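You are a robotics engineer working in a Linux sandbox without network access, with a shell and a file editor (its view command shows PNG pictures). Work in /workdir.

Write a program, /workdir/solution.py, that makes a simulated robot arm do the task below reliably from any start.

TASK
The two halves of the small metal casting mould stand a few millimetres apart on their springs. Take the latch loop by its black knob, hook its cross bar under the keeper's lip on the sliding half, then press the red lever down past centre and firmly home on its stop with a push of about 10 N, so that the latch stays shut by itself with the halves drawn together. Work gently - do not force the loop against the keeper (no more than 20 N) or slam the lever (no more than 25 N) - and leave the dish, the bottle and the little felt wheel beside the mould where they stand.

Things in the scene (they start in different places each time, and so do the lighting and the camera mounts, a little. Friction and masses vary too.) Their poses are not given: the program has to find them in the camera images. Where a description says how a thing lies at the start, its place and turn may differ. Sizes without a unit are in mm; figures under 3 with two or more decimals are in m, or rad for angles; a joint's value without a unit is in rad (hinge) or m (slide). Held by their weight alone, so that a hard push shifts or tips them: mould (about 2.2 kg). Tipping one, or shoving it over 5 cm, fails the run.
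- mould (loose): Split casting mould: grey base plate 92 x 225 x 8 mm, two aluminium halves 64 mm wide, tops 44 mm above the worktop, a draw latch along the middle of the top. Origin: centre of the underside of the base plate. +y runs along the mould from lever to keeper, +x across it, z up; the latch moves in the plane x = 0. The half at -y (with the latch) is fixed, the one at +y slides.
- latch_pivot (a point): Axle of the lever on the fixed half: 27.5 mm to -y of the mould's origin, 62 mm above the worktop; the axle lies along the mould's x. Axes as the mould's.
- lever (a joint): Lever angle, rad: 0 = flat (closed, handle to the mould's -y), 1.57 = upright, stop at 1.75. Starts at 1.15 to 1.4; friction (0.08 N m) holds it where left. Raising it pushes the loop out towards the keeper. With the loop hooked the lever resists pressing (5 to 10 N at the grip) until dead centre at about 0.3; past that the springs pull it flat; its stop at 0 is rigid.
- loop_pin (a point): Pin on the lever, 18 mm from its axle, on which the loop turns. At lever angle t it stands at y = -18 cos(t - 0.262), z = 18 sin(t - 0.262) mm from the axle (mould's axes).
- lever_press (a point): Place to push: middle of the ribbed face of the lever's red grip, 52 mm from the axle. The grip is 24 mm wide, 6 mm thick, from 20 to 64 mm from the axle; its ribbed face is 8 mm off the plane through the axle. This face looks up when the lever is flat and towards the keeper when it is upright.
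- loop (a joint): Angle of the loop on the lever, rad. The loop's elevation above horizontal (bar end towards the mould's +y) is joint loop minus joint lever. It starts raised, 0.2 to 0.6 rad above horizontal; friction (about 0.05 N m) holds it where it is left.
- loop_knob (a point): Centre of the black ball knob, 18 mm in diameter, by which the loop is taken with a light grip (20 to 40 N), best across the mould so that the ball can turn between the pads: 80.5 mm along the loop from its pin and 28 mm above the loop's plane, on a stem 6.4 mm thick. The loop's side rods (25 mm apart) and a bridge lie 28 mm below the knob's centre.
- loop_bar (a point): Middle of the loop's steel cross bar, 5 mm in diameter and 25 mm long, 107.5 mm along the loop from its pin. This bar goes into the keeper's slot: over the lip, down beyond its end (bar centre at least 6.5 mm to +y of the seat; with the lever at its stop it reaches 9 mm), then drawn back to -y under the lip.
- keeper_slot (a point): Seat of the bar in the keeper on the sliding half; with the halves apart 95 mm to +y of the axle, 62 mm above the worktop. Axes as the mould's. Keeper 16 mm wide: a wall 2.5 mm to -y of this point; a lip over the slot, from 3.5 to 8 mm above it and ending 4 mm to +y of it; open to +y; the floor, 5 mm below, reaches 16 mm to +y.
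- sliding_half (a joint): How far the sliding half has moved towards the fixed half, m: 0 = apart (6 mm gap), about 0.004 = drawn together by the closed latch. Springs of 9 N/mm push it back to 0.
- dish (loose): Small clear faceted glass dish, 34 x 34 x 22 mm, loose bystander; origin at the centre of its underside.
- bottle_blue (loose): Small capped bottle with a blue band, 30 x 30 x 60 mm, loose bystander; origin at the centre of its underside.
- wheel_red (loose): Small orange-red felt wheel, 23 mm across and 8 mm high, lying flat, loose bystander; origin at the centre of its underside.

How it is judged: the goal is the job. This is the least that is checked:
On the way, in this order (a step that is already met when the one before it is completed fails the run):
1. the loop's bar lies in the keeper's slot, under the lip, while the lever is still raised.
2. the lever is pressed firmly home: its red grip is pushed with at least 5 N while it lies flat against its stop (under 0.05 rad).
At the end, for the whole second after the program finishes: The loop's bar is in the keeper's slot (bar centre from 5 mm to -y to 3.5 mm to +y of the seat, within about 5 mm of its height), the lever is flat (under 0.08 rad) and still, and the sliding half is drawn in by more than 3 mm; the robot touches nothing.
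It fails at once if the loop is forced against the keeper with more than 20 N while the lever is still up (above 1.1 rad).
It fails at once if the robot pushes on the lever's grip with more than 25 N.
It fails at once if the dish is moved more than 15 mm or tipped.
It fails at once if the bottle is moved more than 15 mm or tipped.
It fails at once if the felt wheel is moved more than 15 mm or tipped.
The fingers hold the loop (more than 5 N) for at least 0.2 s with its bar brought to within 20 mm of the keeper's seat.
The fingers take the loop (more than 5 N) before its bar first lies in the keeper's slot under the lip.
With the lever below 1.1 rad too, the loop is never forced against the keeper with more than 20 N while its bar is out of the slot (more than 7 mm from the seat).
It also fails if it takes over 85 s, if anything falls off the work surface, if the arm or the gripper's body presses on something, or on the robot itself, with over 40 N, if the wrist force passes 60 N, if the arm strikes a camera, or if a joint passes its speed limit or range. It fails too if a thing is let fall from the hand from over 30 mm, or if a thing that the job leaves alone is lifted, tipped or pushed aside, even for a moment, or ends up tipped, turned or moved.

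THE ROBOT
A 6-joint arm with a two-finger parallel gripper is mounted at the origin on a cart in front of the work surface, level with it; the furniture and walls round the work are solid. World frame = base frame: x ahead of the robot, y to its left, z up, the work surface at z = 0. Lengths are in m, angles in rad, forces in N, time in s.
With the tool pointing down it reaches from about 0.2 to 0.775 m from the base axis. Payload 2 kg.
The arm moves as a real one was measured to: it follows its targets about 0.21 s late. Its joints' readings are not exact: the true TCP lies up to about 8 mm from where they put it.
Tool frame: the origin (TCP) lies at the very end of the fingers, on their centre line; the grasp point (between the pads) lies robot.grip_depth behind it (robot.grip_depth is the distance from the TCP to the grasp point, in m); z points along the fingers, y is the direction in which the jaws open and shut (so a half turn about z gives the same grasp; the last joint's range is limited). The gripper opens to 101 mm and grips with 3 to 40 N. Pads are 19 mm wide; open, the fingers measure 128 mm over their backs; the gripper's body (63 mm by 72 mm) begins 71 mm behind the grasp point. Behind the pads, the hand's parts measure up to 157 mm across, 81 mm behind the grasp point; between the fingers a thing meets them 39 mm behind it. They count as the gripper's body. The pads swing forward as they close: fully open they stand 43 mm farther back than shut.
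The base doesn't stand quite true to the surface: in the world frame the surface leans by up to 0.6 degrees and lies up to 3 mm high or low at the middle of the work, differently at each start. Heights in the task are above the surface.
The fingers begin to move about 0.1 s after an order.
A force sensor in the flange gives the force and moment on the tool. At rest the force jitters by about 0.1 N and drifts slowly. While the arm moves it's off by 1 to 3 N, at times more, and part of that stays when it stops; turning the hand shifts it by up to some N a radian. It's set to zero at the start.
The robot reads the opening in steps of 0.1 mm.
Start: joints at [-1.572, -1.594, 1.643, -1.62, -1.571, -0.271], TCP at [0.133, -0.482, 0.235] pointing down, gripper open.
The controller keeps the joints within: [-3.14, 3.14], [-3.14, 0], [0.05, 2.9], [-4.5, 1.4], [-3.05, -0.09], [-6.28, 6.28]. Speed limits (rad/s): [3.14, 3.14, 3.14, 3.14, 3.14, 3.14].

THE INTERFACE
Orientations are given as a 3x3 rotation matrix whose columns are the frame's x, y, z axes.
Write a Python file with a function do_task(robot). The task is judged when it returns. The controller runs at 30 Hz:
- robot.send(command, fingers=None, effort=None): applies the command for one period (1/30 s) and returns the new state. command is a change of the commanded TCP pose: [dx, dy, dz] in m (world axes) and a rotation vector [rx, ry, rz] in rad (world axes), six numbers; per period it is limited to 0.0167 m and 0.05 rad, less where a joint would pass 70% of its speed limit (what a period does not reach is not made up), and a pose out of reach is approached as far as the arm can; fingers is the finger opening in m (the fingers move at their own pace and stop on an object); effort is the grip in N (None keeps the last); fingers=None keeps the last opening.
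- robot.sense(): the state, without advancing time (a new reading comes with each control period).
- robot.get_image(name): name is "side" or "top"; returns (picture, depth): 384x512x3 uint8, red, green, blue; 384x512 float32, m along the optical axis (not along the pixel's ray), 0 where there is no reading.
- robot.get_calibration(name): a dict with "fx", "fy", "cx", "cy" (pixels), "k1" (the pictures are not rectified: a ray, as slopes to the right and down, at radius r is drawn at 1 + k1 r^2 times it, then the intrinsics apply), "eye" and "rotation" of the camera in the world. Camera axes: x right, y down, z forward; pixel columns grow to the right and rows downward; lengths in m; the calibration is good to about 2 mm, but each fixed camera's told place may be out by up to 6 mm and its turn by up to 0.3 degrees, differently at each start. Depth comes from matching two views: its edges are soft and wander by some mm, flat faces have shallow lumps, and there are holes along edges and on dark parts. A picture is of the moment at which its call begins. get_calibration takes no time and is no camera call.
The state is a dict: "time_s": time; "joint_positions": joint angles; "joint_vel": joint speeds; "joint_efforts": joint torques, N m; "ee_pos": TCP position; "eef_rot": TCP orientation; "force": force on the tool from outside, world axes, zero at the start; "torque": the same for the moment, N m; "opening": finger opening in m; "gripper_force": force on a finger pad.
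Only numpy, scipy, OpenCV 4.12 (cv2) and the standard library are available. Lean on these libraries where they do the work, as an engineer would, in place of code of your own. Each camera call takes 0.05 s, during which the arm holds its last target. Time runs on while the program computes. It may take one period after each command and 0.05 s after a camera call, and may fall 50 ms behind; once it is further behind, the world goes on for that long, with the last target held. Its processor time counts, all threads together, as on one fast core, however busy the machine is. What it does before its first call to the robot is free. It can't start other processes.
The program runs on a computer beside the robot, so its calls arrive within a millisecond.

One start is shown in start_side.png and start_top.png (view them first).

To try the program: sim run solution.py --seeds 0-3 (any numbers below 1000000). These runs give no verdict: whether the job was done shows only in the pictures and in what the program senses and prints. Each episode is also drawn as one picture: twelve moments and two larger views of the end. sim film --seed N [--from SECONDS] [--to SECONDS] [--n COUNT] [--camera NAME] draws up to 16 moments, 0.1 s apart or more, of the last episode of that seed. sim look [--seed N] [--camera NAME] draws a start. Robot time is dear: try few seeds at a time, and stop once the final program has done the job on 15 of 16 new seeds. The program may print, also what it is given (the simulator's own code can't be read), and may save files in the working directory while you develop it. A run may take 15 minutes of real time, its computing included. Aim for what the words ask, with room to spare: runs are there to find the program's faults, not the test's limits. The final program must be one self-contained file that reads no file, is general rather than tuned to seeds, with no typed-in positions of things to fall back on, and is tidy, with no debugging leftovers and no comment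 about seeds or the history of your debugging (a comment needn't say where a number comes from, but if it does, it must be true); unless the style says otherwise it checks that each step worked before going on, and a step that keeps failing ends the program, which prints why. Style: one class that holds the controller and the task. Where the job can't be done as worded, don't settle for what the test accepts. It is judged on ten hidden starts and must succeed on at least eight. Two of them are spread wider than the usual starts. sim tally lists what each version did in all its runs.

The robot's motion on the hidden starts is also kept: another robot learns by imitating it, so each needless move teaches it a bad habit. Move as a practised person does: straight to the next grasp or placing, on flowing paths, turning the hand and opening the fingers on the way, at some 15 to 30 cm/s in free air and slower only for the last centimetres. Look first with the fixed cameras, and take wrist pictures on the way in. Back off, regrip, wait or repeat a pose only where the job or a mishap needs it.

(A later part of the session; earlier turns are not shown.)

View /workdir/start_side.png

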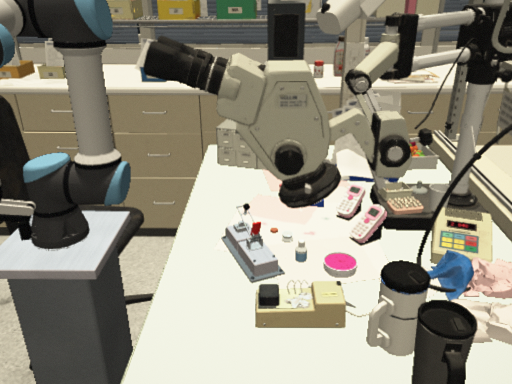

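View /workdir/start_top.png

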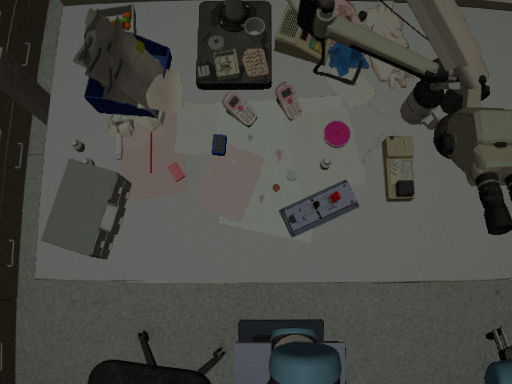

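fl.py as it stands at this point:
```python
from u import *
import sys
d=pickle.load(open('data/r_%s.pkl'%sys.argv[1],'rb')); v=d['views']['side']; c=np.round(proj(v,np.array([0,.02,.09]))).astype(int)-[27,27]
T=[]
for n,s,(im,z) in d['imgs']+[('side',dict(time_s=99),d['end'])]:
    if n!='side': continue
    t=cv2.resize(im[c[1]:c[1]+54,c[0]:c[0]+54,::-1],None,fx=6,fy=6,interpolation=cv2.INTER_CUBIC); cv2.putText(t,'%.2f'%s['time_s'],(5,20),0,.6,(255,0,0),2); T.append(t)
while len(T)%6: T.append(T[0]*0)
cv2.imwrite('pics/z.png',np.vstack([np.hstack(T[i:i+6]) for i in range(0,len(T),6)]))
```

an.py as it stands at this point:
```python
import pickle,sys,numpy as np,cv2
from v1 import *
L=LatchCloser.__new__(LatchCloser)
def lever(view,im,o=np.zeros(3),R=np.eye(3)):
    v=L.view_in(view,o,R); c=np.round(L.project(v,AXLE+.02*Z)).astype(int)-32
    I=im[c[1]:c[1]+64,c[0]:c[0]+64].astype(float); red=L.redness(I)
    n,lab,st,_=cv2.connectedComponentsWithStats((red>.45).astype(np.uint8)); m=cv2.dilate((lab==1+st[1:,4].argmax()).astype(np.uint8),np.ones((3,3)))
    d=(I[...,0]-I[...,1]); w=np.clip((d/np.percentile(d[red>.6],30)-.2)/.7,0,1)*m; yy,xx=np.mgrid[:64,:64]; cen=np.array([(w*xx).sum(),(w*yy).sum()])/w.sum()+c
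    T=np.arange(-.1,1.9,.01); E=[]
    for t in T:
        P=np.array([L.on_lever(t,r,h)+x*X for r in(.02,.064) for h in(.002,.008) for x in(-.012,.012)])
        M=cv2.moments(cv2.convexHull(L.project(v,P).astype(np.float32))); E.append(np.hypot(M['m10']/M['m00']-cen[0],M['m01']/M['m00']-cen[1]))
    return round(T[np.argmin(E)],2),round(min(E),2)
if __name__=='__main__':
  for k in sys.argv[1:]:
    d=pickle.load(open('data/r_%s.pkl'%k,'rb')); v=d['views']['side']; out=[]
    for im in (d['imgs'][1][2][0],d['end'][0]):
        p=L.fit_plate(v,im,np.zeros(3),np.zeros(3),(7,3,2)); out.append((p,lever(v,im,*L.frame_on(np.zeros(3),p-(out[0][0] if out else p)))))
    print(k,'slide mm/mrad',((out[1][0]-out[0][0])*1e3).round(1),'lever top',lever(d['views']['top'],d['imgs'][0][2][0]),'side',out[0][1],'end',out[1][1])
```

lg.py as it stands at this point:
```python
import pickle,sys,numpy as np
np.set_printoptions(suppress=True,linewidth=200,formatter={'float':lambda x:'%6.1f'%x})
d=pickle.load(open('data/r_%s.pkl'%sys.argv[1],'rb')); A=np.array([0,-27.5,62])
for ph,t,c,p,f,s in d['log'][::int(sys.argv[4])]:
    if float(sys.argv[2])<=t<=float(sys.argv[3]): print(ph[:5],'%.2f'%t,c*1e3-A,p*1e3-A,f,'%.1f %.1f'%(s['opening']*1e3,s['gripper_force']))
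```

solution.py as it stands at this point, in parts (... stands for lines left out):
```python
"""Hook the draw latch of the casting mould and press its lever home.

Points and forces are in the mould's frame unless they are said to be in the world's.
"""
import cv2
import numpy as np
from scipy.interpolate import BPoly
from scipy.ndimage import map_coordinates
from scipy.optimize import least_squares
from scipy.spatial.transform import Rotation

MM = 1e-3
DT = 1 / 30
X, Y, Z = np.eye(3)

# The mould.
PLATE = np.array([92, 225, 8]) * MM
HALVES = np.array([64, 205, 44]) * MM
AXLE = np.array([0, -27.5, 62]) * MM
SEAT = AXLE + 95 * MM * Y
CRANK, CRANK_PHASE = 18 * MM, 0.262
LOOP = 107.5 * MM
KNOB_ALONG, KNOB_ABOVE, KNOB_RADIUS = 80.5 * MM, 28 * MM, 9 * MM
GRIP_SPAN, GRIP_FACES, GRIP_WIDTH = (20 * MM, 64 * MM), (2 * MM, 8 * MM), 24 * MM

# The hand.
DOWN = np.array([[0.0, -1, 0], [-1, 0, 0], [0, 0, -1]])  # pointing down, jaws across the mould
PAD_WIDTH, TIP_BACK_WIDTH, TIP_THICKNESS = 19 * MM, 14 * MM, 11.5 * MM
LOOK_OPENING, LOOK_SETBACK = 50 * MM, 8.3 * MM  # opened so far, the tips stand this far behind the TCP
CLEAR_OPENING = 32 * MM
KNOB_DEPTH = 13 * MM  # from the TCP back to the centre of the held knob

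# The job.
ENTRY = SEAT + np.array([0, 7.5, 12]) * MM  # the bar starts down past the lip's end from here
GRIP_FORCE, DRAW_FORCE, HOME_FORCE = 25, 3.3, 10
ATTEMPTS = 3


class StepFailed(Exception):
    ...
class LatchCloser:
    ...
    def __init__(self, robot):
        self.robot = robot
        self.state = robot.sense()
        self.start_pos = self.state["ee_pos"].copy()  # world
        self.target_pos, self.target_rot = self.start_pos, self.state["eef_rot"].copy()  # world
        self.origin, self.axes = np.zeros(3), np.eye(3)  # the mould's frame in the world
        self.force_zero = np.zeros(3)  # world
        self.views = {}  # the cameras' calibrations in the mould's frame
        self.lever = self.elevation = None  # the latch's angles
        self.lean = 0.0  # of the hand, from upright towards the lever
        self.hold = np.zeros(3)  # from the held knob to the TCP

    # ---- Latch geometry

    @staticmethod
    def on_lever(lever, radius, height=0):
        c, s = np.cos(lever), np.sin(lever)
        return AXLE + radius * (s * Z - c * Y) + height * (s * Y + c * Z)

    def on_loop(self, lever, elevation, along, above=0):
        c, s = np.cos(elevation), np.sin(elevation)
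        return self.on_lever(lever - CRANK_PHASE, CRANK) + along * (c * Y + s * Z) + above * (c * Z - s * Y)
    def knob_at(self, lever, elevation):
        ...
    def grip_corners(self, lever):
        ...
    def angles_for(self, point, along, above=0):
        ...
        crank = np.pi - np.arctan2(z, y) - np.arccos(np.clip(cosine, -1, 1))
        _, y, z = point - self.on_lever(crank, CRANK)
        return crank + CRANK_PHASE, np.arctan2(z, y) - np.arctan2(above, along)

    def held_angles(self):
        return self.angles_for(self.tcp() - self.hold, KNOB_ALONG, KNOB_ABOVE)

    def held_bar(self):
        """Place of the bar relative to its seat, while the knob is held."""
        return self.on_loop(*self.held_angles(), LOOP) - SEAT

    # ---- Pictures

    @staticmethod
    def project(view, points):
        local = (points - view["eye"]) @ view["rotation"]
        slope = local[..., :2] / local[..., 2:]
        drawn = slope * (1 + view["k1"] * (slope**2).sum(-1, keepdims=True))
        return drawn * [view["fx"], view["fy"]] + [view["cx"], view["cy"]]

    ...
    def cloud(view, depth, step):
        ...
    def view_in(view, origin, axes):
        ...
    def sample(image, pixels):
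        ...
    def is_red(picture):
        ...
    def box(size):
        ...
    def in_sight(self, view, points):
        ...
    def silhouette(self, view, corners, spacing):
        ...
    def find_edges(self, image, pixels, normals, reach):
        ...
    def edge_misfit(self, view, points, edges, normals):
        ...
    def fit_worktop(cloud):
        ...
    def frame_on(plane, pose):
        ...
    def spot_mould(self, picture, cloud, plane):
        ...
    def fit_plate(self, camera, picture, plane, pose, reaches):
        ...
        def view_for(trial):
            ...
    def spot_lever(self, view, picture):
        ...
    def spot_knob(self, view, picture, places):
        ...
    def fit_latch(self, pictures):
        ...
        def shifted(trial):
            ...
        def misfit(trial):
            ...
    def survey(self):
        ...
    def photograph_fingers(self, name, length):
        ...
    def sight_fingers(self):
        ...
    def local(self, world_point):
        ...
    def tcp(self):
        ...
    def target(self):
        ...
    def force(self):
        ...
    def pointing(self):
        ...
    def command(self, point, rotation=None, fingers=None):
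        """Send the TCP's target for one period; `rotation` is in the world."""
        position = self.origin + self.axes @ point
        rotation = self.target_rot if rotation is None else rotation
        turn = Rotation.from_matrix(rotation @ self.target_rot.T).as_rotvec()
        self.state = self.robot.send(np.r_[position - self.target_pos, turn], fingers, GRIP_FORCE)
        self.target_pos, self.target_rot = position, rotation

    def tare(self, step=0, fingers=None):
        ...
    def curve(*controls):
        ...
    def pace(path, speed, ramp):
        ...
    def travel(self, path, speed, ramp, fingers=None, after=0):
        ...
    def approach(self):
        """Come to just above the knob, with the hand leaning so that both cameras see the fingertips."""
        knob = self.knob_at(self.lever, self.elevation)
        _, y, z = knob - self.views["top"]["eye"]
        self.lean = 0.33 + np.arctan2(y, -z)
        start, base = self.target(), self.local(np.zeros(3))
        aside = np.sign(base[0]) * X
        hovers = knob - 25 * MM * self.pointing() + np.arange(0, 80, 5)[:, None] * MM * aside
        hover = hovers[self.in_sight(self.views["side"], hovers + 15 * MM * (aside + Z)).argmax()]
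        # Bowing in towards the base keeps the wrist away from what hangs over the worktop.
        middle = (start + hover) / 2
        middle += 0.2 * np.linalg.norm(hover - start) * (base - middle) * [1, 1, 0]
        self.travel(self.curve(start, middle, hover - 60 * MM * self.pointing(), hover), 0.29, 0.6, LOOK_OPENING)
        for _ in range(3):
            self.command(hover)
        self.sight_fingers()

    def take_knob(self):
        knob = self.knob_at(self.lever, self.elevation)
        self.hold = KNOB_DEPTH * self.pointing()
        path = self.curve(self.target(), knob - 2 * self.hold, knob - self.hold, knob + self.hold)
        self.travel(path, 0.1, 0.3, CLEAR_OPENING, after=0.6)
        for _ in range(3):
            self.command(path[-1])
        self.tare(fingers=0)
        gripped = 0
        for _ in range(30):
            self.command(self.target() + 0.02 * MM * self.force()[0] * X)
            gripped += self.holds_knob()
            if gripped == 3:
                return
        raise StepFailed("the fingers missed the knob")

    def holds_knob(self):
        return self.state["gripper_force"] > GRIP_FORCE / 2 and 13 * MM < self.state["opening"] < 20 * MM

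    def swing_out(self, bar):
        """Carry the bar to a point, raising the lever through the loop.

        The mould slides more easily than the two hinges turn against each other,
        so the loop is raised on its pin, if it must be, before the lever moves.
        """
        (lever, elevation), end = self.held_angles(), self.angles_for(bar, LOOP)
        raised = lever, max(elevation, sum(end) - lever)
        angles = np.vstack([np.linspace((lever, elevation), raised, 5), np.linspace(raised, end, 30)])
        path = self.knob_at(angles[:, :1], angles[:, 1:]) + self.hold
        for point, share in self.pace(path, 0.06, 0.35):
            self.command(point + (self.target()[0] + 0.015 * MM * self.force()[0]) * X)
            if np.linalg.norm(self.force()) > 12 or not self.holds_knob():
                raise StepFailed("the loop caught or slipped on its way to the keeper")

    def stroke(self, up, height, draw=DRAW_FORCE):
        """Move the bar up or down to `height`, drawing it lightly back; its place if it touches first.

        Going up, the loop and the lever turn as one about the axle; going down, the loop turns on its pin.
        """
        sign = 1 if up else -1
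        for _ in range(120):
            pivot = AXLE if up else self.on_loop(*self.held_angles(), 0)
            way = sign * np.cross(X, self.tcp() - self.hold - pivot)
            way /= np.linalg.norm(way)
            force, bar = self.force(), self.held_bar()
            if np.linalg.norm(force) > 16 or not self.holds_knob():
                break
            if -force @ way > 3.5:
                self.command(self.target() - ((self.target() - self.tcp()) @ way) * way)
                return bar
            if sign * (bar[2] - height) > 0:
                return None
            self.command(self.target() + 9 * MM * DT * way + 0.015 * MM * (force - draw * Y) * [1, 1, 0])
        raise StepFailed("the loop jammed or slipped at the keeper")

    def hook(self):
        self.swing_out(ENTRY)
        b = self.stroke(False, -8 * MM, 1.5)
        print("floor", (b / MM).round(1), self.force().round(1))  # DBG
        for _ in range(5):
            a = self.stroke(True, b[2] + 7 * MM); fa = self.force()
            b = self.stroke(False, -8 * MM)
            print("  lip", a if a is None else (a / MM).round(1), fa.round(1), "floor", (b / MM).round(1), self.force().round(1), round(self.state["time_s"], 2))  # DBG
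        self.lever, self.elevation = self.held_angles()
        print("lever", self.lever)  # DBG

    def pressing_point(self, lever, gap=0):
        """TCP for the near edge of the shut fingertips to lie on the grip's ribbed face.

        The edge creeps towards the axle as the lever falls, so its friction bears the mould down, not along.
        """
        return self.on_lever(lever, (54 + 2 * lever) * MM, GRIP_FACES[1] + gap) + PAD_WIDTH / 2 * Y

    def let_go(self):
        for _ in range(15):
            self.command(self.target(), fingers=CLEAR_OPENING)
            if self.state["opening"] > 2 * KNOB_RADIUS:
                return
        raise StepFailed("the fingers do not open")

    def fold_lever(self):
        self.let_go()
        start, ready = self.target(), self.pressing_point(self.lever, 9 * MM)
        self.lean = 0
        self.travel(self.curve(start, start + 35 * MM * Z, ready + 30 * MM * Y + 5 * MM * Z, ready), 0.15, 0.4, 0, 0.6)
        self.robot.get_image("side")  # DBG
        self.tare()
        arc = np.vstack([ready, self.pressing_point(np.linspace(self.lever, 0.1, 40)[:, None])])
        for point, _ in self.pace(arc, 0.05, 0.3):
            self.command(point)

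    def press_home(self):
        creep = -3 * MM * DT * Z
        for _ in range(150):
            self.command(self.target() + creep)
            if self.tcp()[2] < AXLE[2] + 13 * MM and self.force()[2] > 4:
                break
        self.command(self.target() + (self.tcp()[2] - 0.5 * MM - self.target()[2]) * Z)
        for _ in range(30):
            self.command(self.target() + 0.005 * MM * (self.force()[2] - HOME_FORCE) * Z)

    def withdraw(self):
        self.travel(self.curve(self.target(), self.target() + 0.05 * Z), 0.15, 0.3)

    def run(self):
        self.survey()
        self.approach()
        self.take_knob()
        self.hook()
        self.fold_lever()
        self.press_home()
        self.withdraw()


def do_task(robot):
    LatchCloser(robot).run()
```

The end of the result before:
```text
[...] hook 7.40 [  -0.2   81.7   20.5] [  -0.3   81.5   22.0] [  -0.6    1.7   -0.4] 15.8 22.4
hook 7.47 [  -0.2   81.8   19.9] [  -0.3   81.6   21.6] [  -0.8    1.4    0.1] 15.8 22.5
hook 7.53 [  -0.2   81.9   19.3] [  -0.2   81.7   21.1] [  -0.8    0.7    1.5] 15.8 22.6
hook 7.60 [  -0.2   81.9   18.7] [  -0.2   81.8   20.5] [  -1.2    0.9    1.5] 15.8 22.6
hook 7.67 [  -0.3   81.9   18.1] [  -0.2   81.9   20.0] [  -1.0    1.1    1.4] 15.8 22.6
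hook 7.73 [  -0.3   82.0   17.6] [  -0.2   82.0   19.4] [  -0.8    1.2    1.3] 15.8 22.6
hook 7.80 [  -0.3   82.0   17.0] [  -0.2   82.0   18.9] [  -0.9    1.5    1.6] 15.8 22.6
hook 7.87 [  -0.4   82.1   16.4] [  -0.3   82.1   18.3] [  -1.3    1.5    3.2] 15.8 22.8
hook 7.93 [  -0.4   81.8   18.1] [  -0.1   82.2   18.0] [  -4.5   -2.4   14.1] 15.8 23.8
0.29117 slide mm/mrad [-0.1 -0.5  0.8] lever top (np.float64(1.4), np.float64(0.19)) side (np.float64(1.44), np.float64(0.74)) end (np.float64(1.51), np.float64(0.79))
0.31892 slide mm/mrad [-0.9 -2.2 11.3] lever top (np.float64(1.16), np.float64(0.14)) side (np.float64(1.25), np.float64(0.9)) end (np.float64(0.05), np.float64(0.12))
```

```bash
cd /workdir; python3 lg.py 0.31892 13.2 20 2; python3 fl.py 0.31892; python3 - <<'E'
from an import *
d=pickle.load(open('data/r_0.31892.pkl','rb')); v=d['views']['side']
p0=L.fit_plate(v,d['imgs'][1][2][0],np.zeros(3),np.zeros(3),(7,3,2)); im=d['imgs'][-1][2][0]
p=L.fit_plate(v,im,np.zeros(3),np.zeros(3),(7,3,2)); print((p-p0)*1e3,lever(v,im,*L.frame_on(np.zeros(3),p-p0)))
E
```

View /workdir/pics/z.png

```text
hook 13.26 [  -0.4   76.5   16.6] [  -0.3   76.5   18.4] [  -1.0    1.6    3.8] 15.7 23.8
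hook 13.32 [  -0.4   76.2   18.2] [  -0.3   76.5   18.1] [  -3.4    1.7   12.1] 15.7 24.6
fold_ 13.39 [  -0.4   76.2   18.2] [  -0.2   76.4   18.1] [  -3.8    2.0   12.6] 15.7 24.6
fold_ 13.46 [  -0.4   76.2   18.2] [  -0.3   76.3   18.1] [   0.5    0.1    0.3] 18.8 0.0
fold_ 13.53 [  -0.4   76.2   18.4] [  -0.4   76.3   17.9] [   0.3    0.2    0.3] 27.1 0.0
fold_ 13.59 [  -0.4   76.1   20.0] [  -0.4   76.2   18.0] [   0.3   -0.1    0.5] 31.9 0.0
fold_ 13.66 [  -0.4   75.7   24.1] [  -0.4   76.2   18.4] [   0.3    0.1    0.1] 32.0 0.0
fold_ 13.72 [  -0.4   74.1   31.0] [  -0.5   76.1   19.7] [   0.1    0.2   -0.8] 32.0 0.0
fold_ 13.79 [  -0.3   70.0   39.0] [  -0.5   75.6   22.5] [   0.4   -0.0   -0.9] 32.0 0.0
fold_ 13.86 [  -0.3   63.6   46.2] [  -0.5   74.3   27.2] [   0.3    0.6   -1.2] 32.0 0.0
fold_ 13.93 [  -0.2   55.5   51.8] [  -0.4   71.4   33.2] [   0.1    0.9   -0.1] 32.0 0.0
fold_ 13.99 [  -0.2   46.6   55.7] [  -0.3   66.9   39.4] [   0.6    0.3    0.5] 32.0 0.0
fold_ 14.06 [  -0.1   37.2   58.3] [  -0.2   60.7   45.2] [   0.2    0.7    0.5] 32.0 0.0
fold_ 14.12 [  -0.1   27.5   59.6] [  -0.1   53.2   50.0] [   0.4    0.9    0.7] 29.0 0.0
fold_ 14.19 [  -0.0   18.5   60.0] [  -0.0   44.9   53.7] [   0.7    0.0    2.3] 20.7 0.0
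fold_ 14.26 [  -0.0   11.5   59.6] [  -0.0   36.1   56.2] [  -0.7    0.3    1.9] 12.1 0.0
fold_ 14.32 [  -0.0    7.4   59.1] [   0.0   27.6   57.7] [  -0.1    1.2    1.6] 3.6 0.0
fold_ 14.39 [  -0.0    5.8   58.8] [   0.1   20.2   58.4] [  -0.0    0.6    1.6] 0.0 0.0
fold_ 14.46 [  -0.0    5.6   58.8] [   0.0   14.5   58.7] [   0.1    1.5    0.7] -0.0 0.0
fold_ 14.57 [  -0.0    5.6   58.8] [   0.0    8.9   58.7] [   0.2    1.4    1.2] -0.0 0.0
fold_ 14.64 [   0.0    5.5   58.8] [   0.0    7.4   58.8] [  -0.1    0.1    0.3] -0.0 0.0
fold_ 14.71 [   0.0    5.1   58.6] [   0.0    6.6   58.8] [  -0.0   -0.2   -0.1] -0.0 0.0
fold_ 14.78 [   0.0    3.5   58.0] [  -0.0    6.0   58.7] [   0.0   -0.2   -0.3] -0.0 0.0
fold_ 14.84 [   0.0    0.9   57.0] [   0.0    5.3   58.6] [  -0.0    0.1    0.3] -0.0 0.0
fold_ 14.91 [   0.0   -2.1   55.9] [   0.0    4.2   58.2] [  -0.4    0.2    0.3] -0.0 0.0
fold_ 14.97 [  -0.0   -5.3   54.9] [   0.0    2.4   57.6] [  -0.2    1.6    2.9] 0.0 1.2
fold_ 15.04 [   0.0   -8.4   53.9] [   0.1    0.1   56.9] [  -0.5    1.8    3.4] -0.0 1.5
fold_ 15.11 [  -0.0  -11.5   52.6] [   0.2   -2.6   56.1] [  -0.7    1.1    3.6] -0.0 1.5
fold_ 15.18 [   0.0  -14.4   51.2] [   0.2   -5.5   55.1] [  -0.2    1.4    3.5] 0.0 1.5
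fold_ 15.24 [  -0.0  -17.3   49.6] [   0.3   -8.5   54.0] [   0.1    1.5    3.9] 0.0 1.6
fold_ 15.31 [   0.0  -20.1   47.9] [   0.3  -11.5   52.8] [  -0.5    1.9    5.3] 0.0 2.2
fold_ 15.38 [  -0.0  -22.8   46.0] [   0.3  -14.4   51.5] [  -0.5    1.0    6.8] 0.0 2.7
fold_ 15.44 [   0.0  -25.4   43.9] [   0.4  -17.3   50.0] [  -0.7    1.4    8.3] 0.0 3.0
fold_ 15.51 [   0.0  -27.8   41.7] [   0.4  -20.1   48.3] [  -0.6    1.8    8.1] 0.0 3.3
fold_ 15.57 [   0.0  -30.1   39.4] [   0.4  -22.8   46.4] [  -1.1    1.4    8.2] 0.0 3.4
fold_ 15.64 [   0.0  -32.3   36.9] [   0.4  -25.4   44.4] [  -1.1    0.9    8.2] 0.0 3.4
fold_ 15.71 [   0.0  -34.3   34.3] [   0.5  -27.9   42.2] [  -1.0    0.7    8.0] 0.0 3.4
fold_ 15.78 [  -0.0  -36.2   31.6] [   0.4  -30.3   39.9] [  -0.2   -0.1    7.2] 0.0 3.2
fold_ 15.84 [   0.0  -37.8   28.7] [   0.5  -32.4   37.4] [  -0.5   -1.0    7.4] 0.0 3.0
fold_ 15.91 [   0.0  -39.4   25.8] [   0.5  -34.5   34.8] [   0.2   -0.8    6.7] 0.0 2.8
fold_ 15.97 [   0.0  -40.7   22.8] [   0.4  -36.5   32.1] [   0.2   -2.1    6.4] 0.0 2.4
fold_ 16.04 [   0.0  -41.9   19.7] [   0.4  -38.1   29.2] [   0.3   -2.3    4.9] 0.0 2.1
fold_ 16.11 [   0.0  -42.8   16.7] [   0.4  -39.7   26.3] [   0.1   -2.9    4.3] 0.0 1.7
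fold_ 16.18 [  -0.0  -43.4   14.5] [   0.3  -40.9   23.1] [   0.5   -1.5    3.2] 0.0 1.2
fold_ 16.24 [   0.0  -43.6   13.5] [   0.2  -41.8   20.1] [   0.7   -0.7    1.9] 0.0 0.8
fold_ 16.31 [  -0.0  -43.6   13.4] [   0.1  -42.5   17.6] [   0.6   -0.5    0.7] 0.0 0.4
press 16.38 [   0.0  -43.6   13.2] [   0.0  -42.9   15.7] [  -0.1   -0.7    0.7] 0.0 0.1
press 16.44 [   0.0  -43.6   13.0] [  -0.0  -43.2   14.6] [  -0.2   -0.4    0.1] -0.0 0.0
press 16.51 [   0.0  -43.6   12.8] [  -0.0  -43.4   13.9] [  -0.5   -0.6   -0.0] -0.0 0.0
press 16.57 [   0.0  -43.6   12.6] [   0.0  -43.5   13.5] [   0.1   -0.4    0.1] -0.0 0.0
press 16.64 [   0.0  -43.6   12.4] [  -0.0  -43.6   13.1] [   0.2   -0.5    0.3] -0.0 0.0
press 16.71 [   0.0  -43.6   12.2] [   0.0  -43.6   12.9] [  -0.2   -0.2    0.0] -0.0 0.0
press 16.77 [   0.0  -43.6   12.0] [   0.0  -43.6   12.6] [  -0.2   -0.5    0.2] -0.0 0.0
press 16.84 [   0.0  -43.6   11.8] [   0.0  -43.6   12.4] [  -0.3   -0.3    0.7] -0.0 0.3
press 16.91 [   0.0  -43.6   11.6] [   0.1  -43.6   12.3] [  -1.0    0.3    2.8] -0.0 1.4
press 16.98 [   0.0  -43.6   11.7] [   0.1  -43.6   12.2] [  -1.4    0.8    4.7] -0.0 2.3
press 17.04 [   0.0  -43.6   11.7] [   0.1  -43.6   12.1] [  -2.3    1.0    5.9] -0.0 2.9
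press 17.11 [   0.0  -43.6   11.6] [   0.1  -43.7   12.1] [  -2.2    1.3    6.6] -0.0 3.0
press 17.18 [   0.0  -43.6   11.6] [   0.1  -43.7   12.1] [  -2.2    1.5    6.4] -0.0 3.2
press 17.24 [   0.0  -43.6   11.6] [   0.1  -43.7   12.1] [  -2.1    1.5    6.8] -0.0 3.3
press 17.31 [   0.0  -43.6   11.5] [   0.1  -43.7   12.1] [  -2.3    1.7    7.1] -0.0 3.5
press 17.38 [   0.0  -43.6   11.5] [   0.1  -43.7   12.1] [  -2.6    1.7    7.5] -0.0 3.7
press 17.44 [   0.0  -43.6   11.5] [   0.1  -43.7   12.1] [  -2.6    1.7    8.0] -0.0 3.8
press 17.51 [   0.0  -43.6   11.5] [   0.2  -43.7   12.1] [  -2.7    1.9    7.8] -0.0 4.0
press 17.57 [   0.0  -43.6   11.4] [   0.1  -43.7   12.1] [  -3.0    2.0    8.4] -0.0 4.1
press 17.64 [   0.0  -43.6   11.4] [   0.2  -43.6   12.0] [  -2.8    1.9    8.5] -0.0 4.2
press 17.71 [   0.0  -43.6   11.4] [   0.2  -43.7   12.1] [  -3.1    2.0    8.7] -0.0 4.3
press 17.77 [   0.0  -43.6   11.4] [   0.2  -43.7   12.0] [  -3.0    2.1    9.1] -0.0 4.4
press 17.84 [   0.0  -43.6   11.4] [   0.2  -43.7   12.1] [  -3.1    2.3    9.1] -0.0 4.4
press 17.91 [   0.0  -43.6   11.4] [   0.2  -43.7   12.0] [  -3.0    2.1    9.4] -0.0 4.5
press 17.98 [   0.0  -43.6   11.4] [   0.2  -43.7   12.0] [  -3.2    2.2    9.5] -0.0 4.6
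withd 18.04 [   0.0  -43.6   11.9] [   0.2  -43.7   12.1] [  -3.3    2.2    9.4] -0.0 4.6
withd 18.11 [   0.0  -43.6   14.7] [   0.1  -43.7   12.1] [  -2.4    1.7    7.4] -0.0 3.6
withd 18.18 [   0.0  -43.6   21.0] [   0.0  -43.6   12.4] [  -0.3   -0.6   -0.1] -0.0 0.0
withd 18.24 [   0.0  -43.6   29.6] [  -0.1  -43.5   14.1] [   0.1   -0.3   -0.2] -0.0 0.0
withd 18.31 [   0.0  -43.6   38.7] [  -0.1  -43.5   18.2] [  -0.1   -0.6   -1.1] -0.0 0.0
withd 18.38 [   0.0  -43.6   47.7] [  -0.0  -43.6   24.3] [  -0.0   -0.8   -0.3] -0.0 0.0
withd 18.44 [   0.0  -43.6   55.4] [   0.1  -43.7   31.7] [  -0.2   -0.1    0.2] -0.0 0.0
withd 18.51 [   0.0  -43.6   59.9] [   0.1  -43.7   39.6] [  -0.5   -0.2   -0.1] -0.0 0.0
withd 18.57 [   0.0  -43.6   61.3] [   0.2  -43.8   47.0] [  -0.3   -0.3   -0.1] -0.0 0.0
[-0.86121796 -2.09422338 10.75624958] (np.float64(1.41), np.float64(0.85))
```

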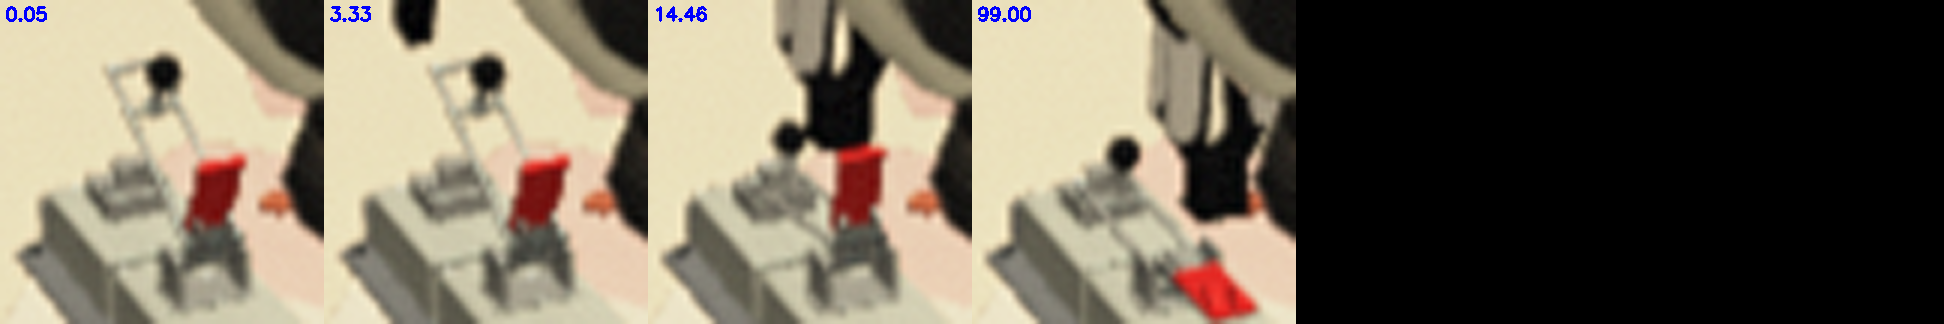

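```bash
cd /workdir; cat > ed.py <<'E'
s=open('solution.py').read()
def rep(a,b):
    global s
    assert s.count(a)==1,a
    s=s.replace(a,b)
rep('"""\nimport cv2','"""\nfrom collections import deque\n\nimport cv2')
rep('CRANK, CRANK_PHASE =','BAR_ON_FLOOR, SLOT_PLAY, LIP_END = -2.5 * MM, 3.5 * MM, 4 * MM\nCRANK, CRANK_PHASE =')
rep('8.3 * MM  # opened so far, the tips stand this far behind the TCP','11 * MM  # opened so far, the tips are seen this far behind the TCP')
rep('KNOB_DEPTH = 13 * MM  # from the TCP back to the centre of the held knob\n','')
rep('''        self.start_pos = self.state["ee_pos"].copy()  # world
        self.target_pos, self.target_rot = self.start_pos, self.state["eef_rot"].copy()  # world
''','''        self.target_pos, self.target_rot = self.state["ee_pos"], self.state["eef_rot"]  # world
        self.lookout = None  # a world point on the way in from which the arm hides nothing
''')
rep('''        self.force_zero = np.zeros(3)  # world
''','''        self.force_zero, self.last_forces = np.zeros(3), deque(maxlen=3)  # world
''')
rep('''        self.target_pos, self.target_rot = position, rotation
''','''        self.target_pos, self.target_rot = position, rotation
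        self.last_forces.append(self.state["force"])
''')
a=s.index('    def tare('); b=s.index('    @staticmethod\n    def curve')
s=s[:a]+'''    def tare(self):
        self.force_zero = np.mean(self.last_forces, 0)

    def halt(self, way, lead=0):
        """Cut the target's lead over the lagging arm, along a direction, down to `lead`."""
        self.command(self.target() + (lead - (self.target() - self.tcp()) @ way) * way)

'''+s[b:]
rep('''        self.travel(self.curve(start, middle, hover - 60 * MM * self.pointing(), hover), 0.29, 0.6, LOOK_OPENING)
''','''        path = self.curve(start, middle, hover - 60 * MM * self.pointing(), hover)
        if self.lookout is None:
            self.lookout = self.origin + self.axes @ path[len(path) // 3]
        self.travel(path, 0.29, 0.6, LOOK_OPENING)
''')
s=s[:s.index('    def take_knob')]+'''    def holds_knob(self):
        return self.state["gripper_force"] > GRIP_FORCE / 2 and 13 * MM < self.state["opening"] < 20 * MM

    def take_knob(self):
        """Come down round the knob and close on it, giving way sideways."""
        knob = self.knob_at(self.lever, self.elevation)
        self.hold = self.robot.grip_depth * self.pointing()
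        path = self.curve(self.target(), knob - 1.5 * self.hold, knob - self.hold, knob + self.hold)
        self.travel(path, 0.1, 0.3, CLEAR_OPENING, after=0.75)
        for period in range(7):
            self.command(path[-1], fingers=0 if period > 3 else None)
        self.tare()
        gripped = 0
        for _ in range(30):
            self.command(self.target() + 0.02 * MM * self.force()[0] * X)
            gripped += self.holds_knob()
            if gripped == 2:
                return
        raise StepFailed("the fingers missed the knob")

    def swing_out(self, bar):
        """Carry the bar to a point, raising the lever through the loop.

        The mould slides more easily than the two hinges turn against each other,
        so the loop is raised on its pin, if it must be, before the lever moves.
        """
        (lever, elevation), end = self.held_angles(), self.angles_for(bar, LOOP)
        raised = lever, max(elevation, sum(end) - lever)
        angles = np.vstack([np.linspace((lever, elevation), raised, 5), np.linspace(raised, end, 30)])
        path = self.knob_at(angles[:, :1], angles[:, 1:]) + self.hold
        for point, _ in self.pace(path, 0.06, 0.4):
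            self.command(point + (self.target()[0] + 0.015 * MM * self.force()[0]) * X)
            if np.linalg.norm(self.force()) > 10 or not self.holds_knob():
                raise StepFailed("the loop caught or slipped on its way to the keeper")

    def stroke(self, sign, height, slow_from=None, draw=DRAW_FORCE):
        """Move the bar up (+1) or down (-1) to `height`, drawing it lightly back.

        Going up, the loop and the lever turn as one about the axle; going down, the loop turns on its pin.
        Returns the height at which the bar touched something, or None if it did not.
        """
        for _ in range(150):
            pivot = AXLE if sign > 0 else self.on_loop(*self.held_angles(), 0)
            way = sign * np.cross(X, self.tcp() - self.hold - pivot)
            way /= np.linalg.norm(way)
            force, reached = self.force(), self.bar_height()
            if np.linalg.norm(force) > 16 or not self.holds_knob():
                break
            touched = -force @ way > TOUCH_FORCE
            if touched or sign * (reached - height) > 0:
                self.halt(way)
                return reached if touched else None
            speed = 4 * MM if slow_from is not None and sign * (reached - slow_from) > 0 else 9 * MM
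            self.command(self.target() + speed * DT * way + (force - draw * Y) * [0.015 * MM, 0.022 * MM, 0])
        raise StepFailed("the loop jammed or slipped at the keeper")

    def lower_bar(self):
        """Take the bar over the lip and down beyond its end; returns the height at which it met the floor."""
        for farther in (0, 1.5 * MM, 3 * MM):
            self.swing_out(ENTRY + farther * Y)
            floor = self.stroke(-1, BAR_ON_FLOOR - 6 * MM, slow_from=3.5 * MM, draw=DRAW_FORCE / 2)
            print("floor", floor, ((self.on_loop(*self.held_angles(), LOOP) - SEAT) / MM).round(1))  # DBG
            if floor is None:
                raise StepFailed("the bar did not meet the keeper's floor")
            if floor < 2.5 * MM:
                return floor
        raise StepFailed("the bar keeps landing on the keeper's lip")

    def draw_bar(self, floor):
        """Walk the bar back under the lip by rocking it within the slot's play.

        A straight pull would drag the mould over the worktop instead of turning the lever.
        Each rock gains about half a millimetre, and the lip must be felt over the bar.
        """
        for _ in range(6):
            lip = self.stroke(+1, floor + 2 * SLOT_PLAY, slow_from=floor + SLOT_PLAY / 2)
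            print("rise", lip and round((lip - floor) / MM, 1))  # DBG
            self.stroke(-1, floor + OVERRUN)
            if lip is not None and lip - floor < 1.5 * SLOT_PLAY:
                break
        else:
            raise StepFailed("the bar does not come under the keeper's lip")
        for _ in range(2):
            self.stroke(+1, floor + SLOT_PLAY)
            self.stroke(-1, floor + OVERRUN)
        print("end", ((self.on_loop(*self.held_angles(), LOOP) - SEAT) / MM).round(1))  # DBG

    def let_go(self):
        for _ in range(15):
            self.command(self.target(), fingers=CLEAR_OPENING)
            if self.state["opening"] > 2 * KNOB_RADIUS:
                return True
        return False

    def hook(self):
        self.take_knob()
        floor = self.lower_bar()
        self.draw_bar(floor)
        if not self.let_go():
            raise StepFailed("the fingers do not open")
        self.lever, self.elevation = self.angles_for(SEAT + LIP_END * Y + BAR_ON_FLOOR * Z, LOOP)
        # The touch on the floor gives the mould's height better than the cameras do.
        self.origin = self.origin + self.axes[:, 2] * (floor - BAR_ON_FLOOR) * KNOB_ALONG / LOOP

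    def pressing_point(self, lever, gap=0):
        """TCP for the leading edge of the shut fingertips to lie on the grip's ribbed face.

        The edge creeps towards the axle as the lever falls, so its friction bears the mould down, not along.
        """
        return self.on_lever(lever, (54 + 2 * lever) * MM, GRIP_FACES[1] + gap) + PAD_WIDTH / 2 * Y

    def fold_lever(self):
        """Shut the fingers on the way to the lever and push it round, past dead centre."""
        start, ready = self.target(), self.pressing_point(self.lever, 7 * MM)
        lifted = np.r_[start[:2], max(start[2], AXLE[2] + 52 * MM)]
        self.lean = 0.0
        self.travel(self.curve(start, lifted, ready + 25 * MM * Y + 5 * MM * Z, ready), 0.15, 0.4, 0, after=0.75)
        self.tare()
        angles = np.linspace(self.lever, 0.05, 40)
        arc = np.vstack([ready, self.pressing_point(angles[:, None])])
        resisted = self.lever < 0.9
        for point, _ in self.pace(arc, 0.06, 0.3):
            self.command(point)
            push = np.linalg.norm(self.force())
            if push > 18:
                raise StepFailed("the lever jammed")
            lever = angles[np.linalg.norm(arc[1:] - self.tcp(), axis=1).argmin()]
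            resisted |= lever < 1.1 and push > 4
            if lever < 0.7 and not resisted:
                raise StepFailed("the lever does not feel the springs, so the loop is not hooked")

    def press_home(self):
        """Follow the lever down to its stop and push it there with HOME_FORCE."""
        stop = self.pressing_point(0)[2]
        idle, touched, held = 3.0, False, 0
        for _ in range(180):
            idle = min(idle, np.mean(self.last_forces, 0)[2] - self.force_zero[2])
            push = self.force()[2] - idle
            if push > 18 or self.tcp()[2] < stop - 5 * MM:
                break
            if touched:
                self.command(self.target() + 0.007 * MM * (push - HOME_FORCE) * Z)
            elif push > TOUCH_FORCE and self.tcp()[2] < stop + 4 * MM:
                touched = True
                self.halt(-Z, lead=0.55 * MM)
            else:
                self.command(self.target() - 3 * MM * DT * Z)
            held += touched and abs(push - HOME_FORCE) < 1
            if held == 7:
                print("home", round(push, 1), round(idle, 1))  # DBG
                return
        raise StepFailed("the lever could not be pressed on its stop")

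    def withdraw(self):
        """Lift off and see that the lever stays down by itself."""
        self.travel(self.curve(self.target(), self.target() + 60 * MM * Z), 0.15, 0.3)
        view = self.views["side"]
        if self.in_sight(view, self.grip_corners(0)).all():
            if self.spot_lever(view, self.robot.get_image("side")[0]) > 0.3:
                raise StepFailed("the lever came up again")

    def back_off(self):
        """Let go and clear the cameras' view of the mould."""
        if self.lookout is None or np.linalg.norm(self.target_pos - self.lookout) < 10 * MM:
            return
        self.command(self.tcp())
        self.let_go()
        start = self.target()
        self.travel(self.curve(start, start + 0.15 * Z, start + 0.15 * Z, self.local(self.lookout)), 0.25, 0.5)

    def run(self):
        for attempt in range(1, ATTEMPTS + 1):
            try:
                self.survey()
                self.approach()
                _, out, up = self.on_loop(self.lever, self.elevation, LOOP) - SEAT
                if out > LIP_END + 1.5 * MM or up > 5 * MM:
                    self.hook()
                self.fold_lever()
                self.press_home()
                self.withdraw()
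                print("The latch is hooked and pressed home.")
                return
            except StepFailed as why:
                print(f"Attempt {attempt} of {ATTEMPTS} failed: {why}.")
                self.back_off()
        print("Giving up.")


def do_task(robot):
    LatchCloser(robot).run()
'''
rep('''    def held_bar(self):
        """Place of the bar relative to its seat, while the knob is held."""
        return self.on_loop(*self.held_angles(), LOOP) - SEAT
''','''    def bar_height(self):
        """Height of the bar above its seat, while the knob is held."""
        return self.on_loop(*self.held_angles(), LOOP)[2] - SEAT[2]
''')
open('solution.py','w').write(s)
E
python3 ed.py
cat > tw3.txt <<'E'

def tweak(t,r):
    f=t.tare
    def g():
        if r.phase=='fold_lever': r.get_image('side')
        f()
    t.tare=g
E
cat > an2.py <<'E'
from an import *
import re
for k in re.findall(r'key (\S+)',open(sys.argv[1]).read()):
    d=pickle.load(open('data/r_%s.pkl'%k,'rb')); v=d['views']['side']; S=[x for x in d['imgs'] if x[0]=='side']
    F=lambda im:L.fit_plate(v,im,np.zeros(3),np.zeros(3),(7,3,2)); p0=F(S[0][2][0]); o='%s start %.2f'%(k,lever(v,S[0][2][0])[0])
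    for im in [x[2][0] for x in S[2:-1]]+[d['end'][0]]:
        p=F(im); o+='  | slide %s lever %.2f'%(((p-p0)*1e3).round(1),lever(v,im,*L.frame_on(np.zeros(3),p-p0))[0])
    print(o)
E
cat solution.py wrap.txt tw3.txt > dev.py; sim run dev.py --seeds 2-6 > o.txt; grep -v drawn o.txt; python3 an2.py o.txt
```

```text
seed 2: stopped at 5.25 s: the program stopped with an error, or used up its computing time (5.25 s, 0.1 s of it while the program computed)
  peaks (forces smoothed over 0.04 s; joint_speed as a share of its limit): {'wrist_N': 2.28, 'joint_speed': 0.3}
  printed:
    Traceback (most recent call last):
      File "/workdir/dev.py", line 640, in do_task
        try: t.run()
             ~~~~~^^
      File "/workdir/dev.py", line 606, in run
        self.hook()
        ~~~~~~~~~^^
      File "/workdir/dev.py", line 635, in g
        def g(*a,**k): r.phase=n; return f(*a,**k)
                                         ~^^^^^^^^
      File "/workdir/dev.py", line 525, in hook
        floor = self.lower_bar()
      File "/workdir/dev.py", line 635, in g
        def g(*a,**k): r.phase=n; return f(*a,**k)
                                         ~^^^^^^^^
      File "/workdir/dev.py", line 489, in lower_bar
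        floor = self.stroke(-1, BAR_ON_FLOOR - 6 * MM, slow_from=3.5 * MM, draw=DRAW_FORCE / 2)
      File "/workdir/dev.py", line 477, in stroke
        touched = -force @ way > TOUCH_FORCE
                                 ^^^^^^^^^^^
    NameError: name 'TOUCH_FORCE' is not defined. Did you mean: 'HOME_FORCE'?
    latch [ 1.41  0.31 -0.05 -0.25  0.17  0.74] 2.16 True
    shift [0.2 0.7 1.5] 0.74 [41, 24]
    key 0.29117 origin [0.44  0.025 0.002] yaw -0.41
      approach    0.2-3.1 Fmin [-1.4 -1.8 -1.7] Fmax [0.9 0.  1.4] end [-0.4 49.1 93.2]
      take_knob   3.2-4.3 Fmin [-1.  -2.  -0.6] Fmax [0.3 0.5 1.4] end [ 0.  66.3 53.7]
      lower_bar   4.3-5.2 Fmin [-1.5 -2.5 -0.4] Fmax [0.  0.7 1.4] end [-0.  80.6 30.5]
seed 3: stopped at 5.61 s: the program stopped with an error, or used up its computing time (5.61 s, 0.09 s of it while the program computed)
  peaks (forces smoothed over 0.04 s; joint_speed as a share of its limit): {'wrist_N': 2.57, 'joint_speed': 0.24}
  printed:
    Traceback (most recent call last):
      File "/workdir/dev.py", line 640, in do_task
        try: t.run()
             ~~~~~^^
      File "/workdir/dev.py", line 606, in run
        self.hook()
        ~~~~~~~~~^^
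      File "/workdir/dev.py", line 635, in g
        def g(*a,**k): r.phase=n; return f(*a,**k)
                                         ~^^^^^^^^
      File "/workdir/dev.py", line 525, in hook
        floor = self.lower_bar()
      File "/workdir/dev.py", line 635, in g
        def g(*a,**k): r.phase=n; return f(*a,**k)
                                         ~^^^^^^^^
      File "/workdir/dev.py", line 489, in lower_bar
        floor = self.stroke(-1, BAR_ON_FLOOR - 6 * MM, slow_from=3.5 * MM, draw=DRAW_FORCE / 2)
      File "/workdir/dev.py", line 477, in stroke
        touched = -force @ way > TOUCH_FORCE
                                 ^^^^^^^^^^^
    NameError: name 'TOUCH_FORCE' is not defined. Did you mean: 'HOME_FORCE'?
    latch [ 1.24  0.48 -0.18 -0.24  0.07  0.69] 1.3 True
    shift [-4.  -5.3 -3.5] 0.71 [35, 24]
    key 0.29490 origin [0.416 0.107 0.001] yaw 0.08
      approach    0.2-3.2 Fmin [-1.2 -1.5 -1.5] Fmax [1.2 0.8 1.4] end [ -1.1  37.  102.3]
      take_knob   3.3-4.4 Fmin [-0.4 -1.  -0.3] Fmax [1.8 0.9 1.9] end [ 0.2 54.2 62.9]
      lower_bar   4.5-5.6 Fmin [-0.7 -3.3 -1.2] Fmax [0.6 0.9 2.2] end [ 0.2 80.4 30.7]
seed 4: stopped at 5.35 s: the program stopped with an error, or used up its computing time (5.35 s, 0.1 s of it while the program computed)
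  peaks (forces smoothed over 0.04 s; joint_speed as a share of its limit): {'wrist_N': 2.6, 'joint_speed': 0.31}
  printed:
    Traceback (most recent call last):
      File "/workdir/dev.py", line 640, in do_task
        try: t.run()
             ~~~~~^^
      File "/workdir/dev.py", line 606, in run
        self.hook()
        ~~~~~~~~~^^
      File "/workdir/dev.py", line 635, in g
        def g(*a,**k): r.phase=n; return f(*a,**k)
                                         ~^^^^^^^^
      File "/workdir/dev.py", line 525, in hook
        floor = self.lower_bar()
      File "/workdir/dev.py", line 635, in g
        def g(*a,**k): r.phase=n; return f(*a,**k)
                                         ~^^^^^^^^
      File "/workdir/dev.py", line 489, in lower_bar
        floor = self.stroke(-1, BAR_ON_FLOOR - 6 * MM, slow_from=3.5 * MM, draw=DRAW_FORCE / 2)
      File "/workdir/dev.py", line 477, in stroke
        touched = -force @ way > TOUCH_FORCE
                                 ^^^^^^^^^^^
    NameError: name 'TOUCH_FORCE' is not defined. Did you mean: 'HOME_FORCE'?
    latch [ 1.4   0.34  0.04 -0.36  0.32  0.98] 1.89 True
    shift [ -8.9   0.1 -10.1] 0.82 [38, 24]
    key 0.31744 origin [0.45  0.052 0.008] yaw -0.42
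      approach    0.2-3.1 Fmin [-2.  -1.3 -1.9] Fmax [0.8 3.  1.3] end [-0.3 46.9 94.9]
      take_knob   3.3-4.4 Fmin [-3.   0.3 -1.4] Fmax [0.1 1.7 1.3] end [-0.2 64.9 55.5]
      lower_bar   4.4-5.3 Fmin [-2.  -2.3 -0.1] Fmax [0.2 1.1 1.7] end [-0.5 80.8 30.6]
seed 5: stopped at 5.54 s: the program stopped with an error, or used up its computing time (5.54 s, 0.09 s of it while the program computed)
  peaks (forces smoothed over 0.04 s; joint_speed as a share of its limit): {'wrist_N': 3.69, 'joint_speed': 0.25}
  printed:
    Traceback (most recent call last):
      File "/workdir/dev.py", line 640, in do_task
        try: t.run()
             ~~~~~^^
      File "/workdir/dev.py", line 606, in run
        self.hook()
        ~~~~~~~~~^^
      File "/workdir/dev.py", line 635, in g
        def g(*a,**k): r.phase=n; return f(*a,**k)
                                         ~^^^^^^^^
      File "/workdir/dev.py", line 525, in hook
        floor = self.lower_bar()
      File "/workdir/dev.py", line 635, in g
        def g(*a,**k): r.phase=n; return f(*a,**k)
                                         ~^^^^^^^^
      File "/workdir/dev.py", line 489, in lower_bar
        floor = self.stroke(-1, BAR_ON_FLOOR - 6 * MM, slow_from=3.5 * MM, draw=DRAW_FORCE / 2)
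      File "/workdir/dev.py", line 477, in stroke
        touched = -force @ way > TOUCH_FORCE
                                 ^^^^^^^^^^^
    NameError: name 'TOUCH_FORCE' is not defined. Did you mean: 'HOME_FORCE'?
    latch [ 1.25  0.43 -0.01 -0.26  0.47  0.9 ] 2.42 True
    shift [-4.9 -2.  -5.1] 0.72 [29, 24]
    key 0.28293 origin [0.541 0.04  0.002] yaw -0.22
      approach    0.2-3.2 Fmin [-1.4 -3.3 -0.7] Fmax [3.1 0.3 1.5] end [-1.1 40.3 99.7]
      take_knob   3.4-4.4 Fmin [-6.1 -2.4 -0.1] Fmax [2.1 2.6 2.8] end [-0.3 57.3 60. ]
      lower_bar   4.5-5.5 Fmin [-3.1 -2.7 -1.2] Fmax [-0.   1.6  2.3] end [-0.9 80.3 30.4]
seed 6: stopped at 5.30 s: the program stopped with an error, or used up its computing time (5.3 s, 0.05 s of it while the program computed)
  peaks (forces smoothed over 0.04 s; joint_speed as a share of its limit): {'wrist_N': 2.8, 'joint_speed': 0.24}
  printed:
    Traceback (most recent call last):
      File "/workdir/dev.py", line 640, in do_task
        try: t.run()
             ~~~~~^^
      File "/workdir/dev.py", line 606, in run
        self.hook()
        ~~~~~~~~~^^
      File "/workdir/dev.py", line 635, in g
        def g(*a,**k): r.phase=n; return f(*a,**k)
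                                         ~^^^^^^^^
      File "/workdir/dev.py", line 525, in hook
        floor = self.lower_bar()
      File "/workdir/dev.py", line 635, in g
        def g(*a,**k): r.phase=n; return f(*a,**k)
                                         ~^^^^^^^^
      File "/workdir/dev.py", line 489, in lower_bar
        floor = self.stroke(-1, BAR_ON_FLOOR - 6 * MM, slow_from=3.5 * MM, draw=DRAW_FORCE / 2)
      File "/workdir/dev.py", line 477, in stroke
        touched = -force @ way > TOUCH_FORCE
                                 ^^^^^^^^^^^
    NameError: name 'TOUCH_FORCE' is not defined. Did you mean: 'HOME_FORCE'?
    latch [ 1.16  0.47 -0.13 -0.28  0.33  0.78] 2.02 True
    shift [-4.  -2.8 -8.8] 0.75 [40, 24]
    key 0.30066 origin [ 0.534 -0.062  0.007] yaw -0.12
      approach    0.2-2.9 Fmin [-1.4 -1.4 -0.5] Fmax [2.5 0.8 2.1] end [ -1.4  38.7 102.3]
      take_knob   3.0-4.1 Fmin [-0.4 -1.1 -0.3] Fmax [1.7 1.6 2.2] end [ 0.1 52.  61.6]
      lower_bar   4.2-5.2 Fmin [-1.  -3.4 -1. ] Fmax [0.  1.2 2.1] end [-0.  78.9 30.1]
5 run
0.29117 start 1.44  | slide [-0.   0.   0.2] lever 1.54
0.29490 start 1.32  | slide [-0.2  0.   2.6] lever 1.73
0.31744 start 1.48  | slide [ 0.  -0.1  0.7] lever 1.57
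0.28293 start 1.33  | slide [ 0.5 -0.2 -1.1] lever 1.61
0.30066 start 1.23  | slide [-0.1 -0.   0.9] lever 1.60
```

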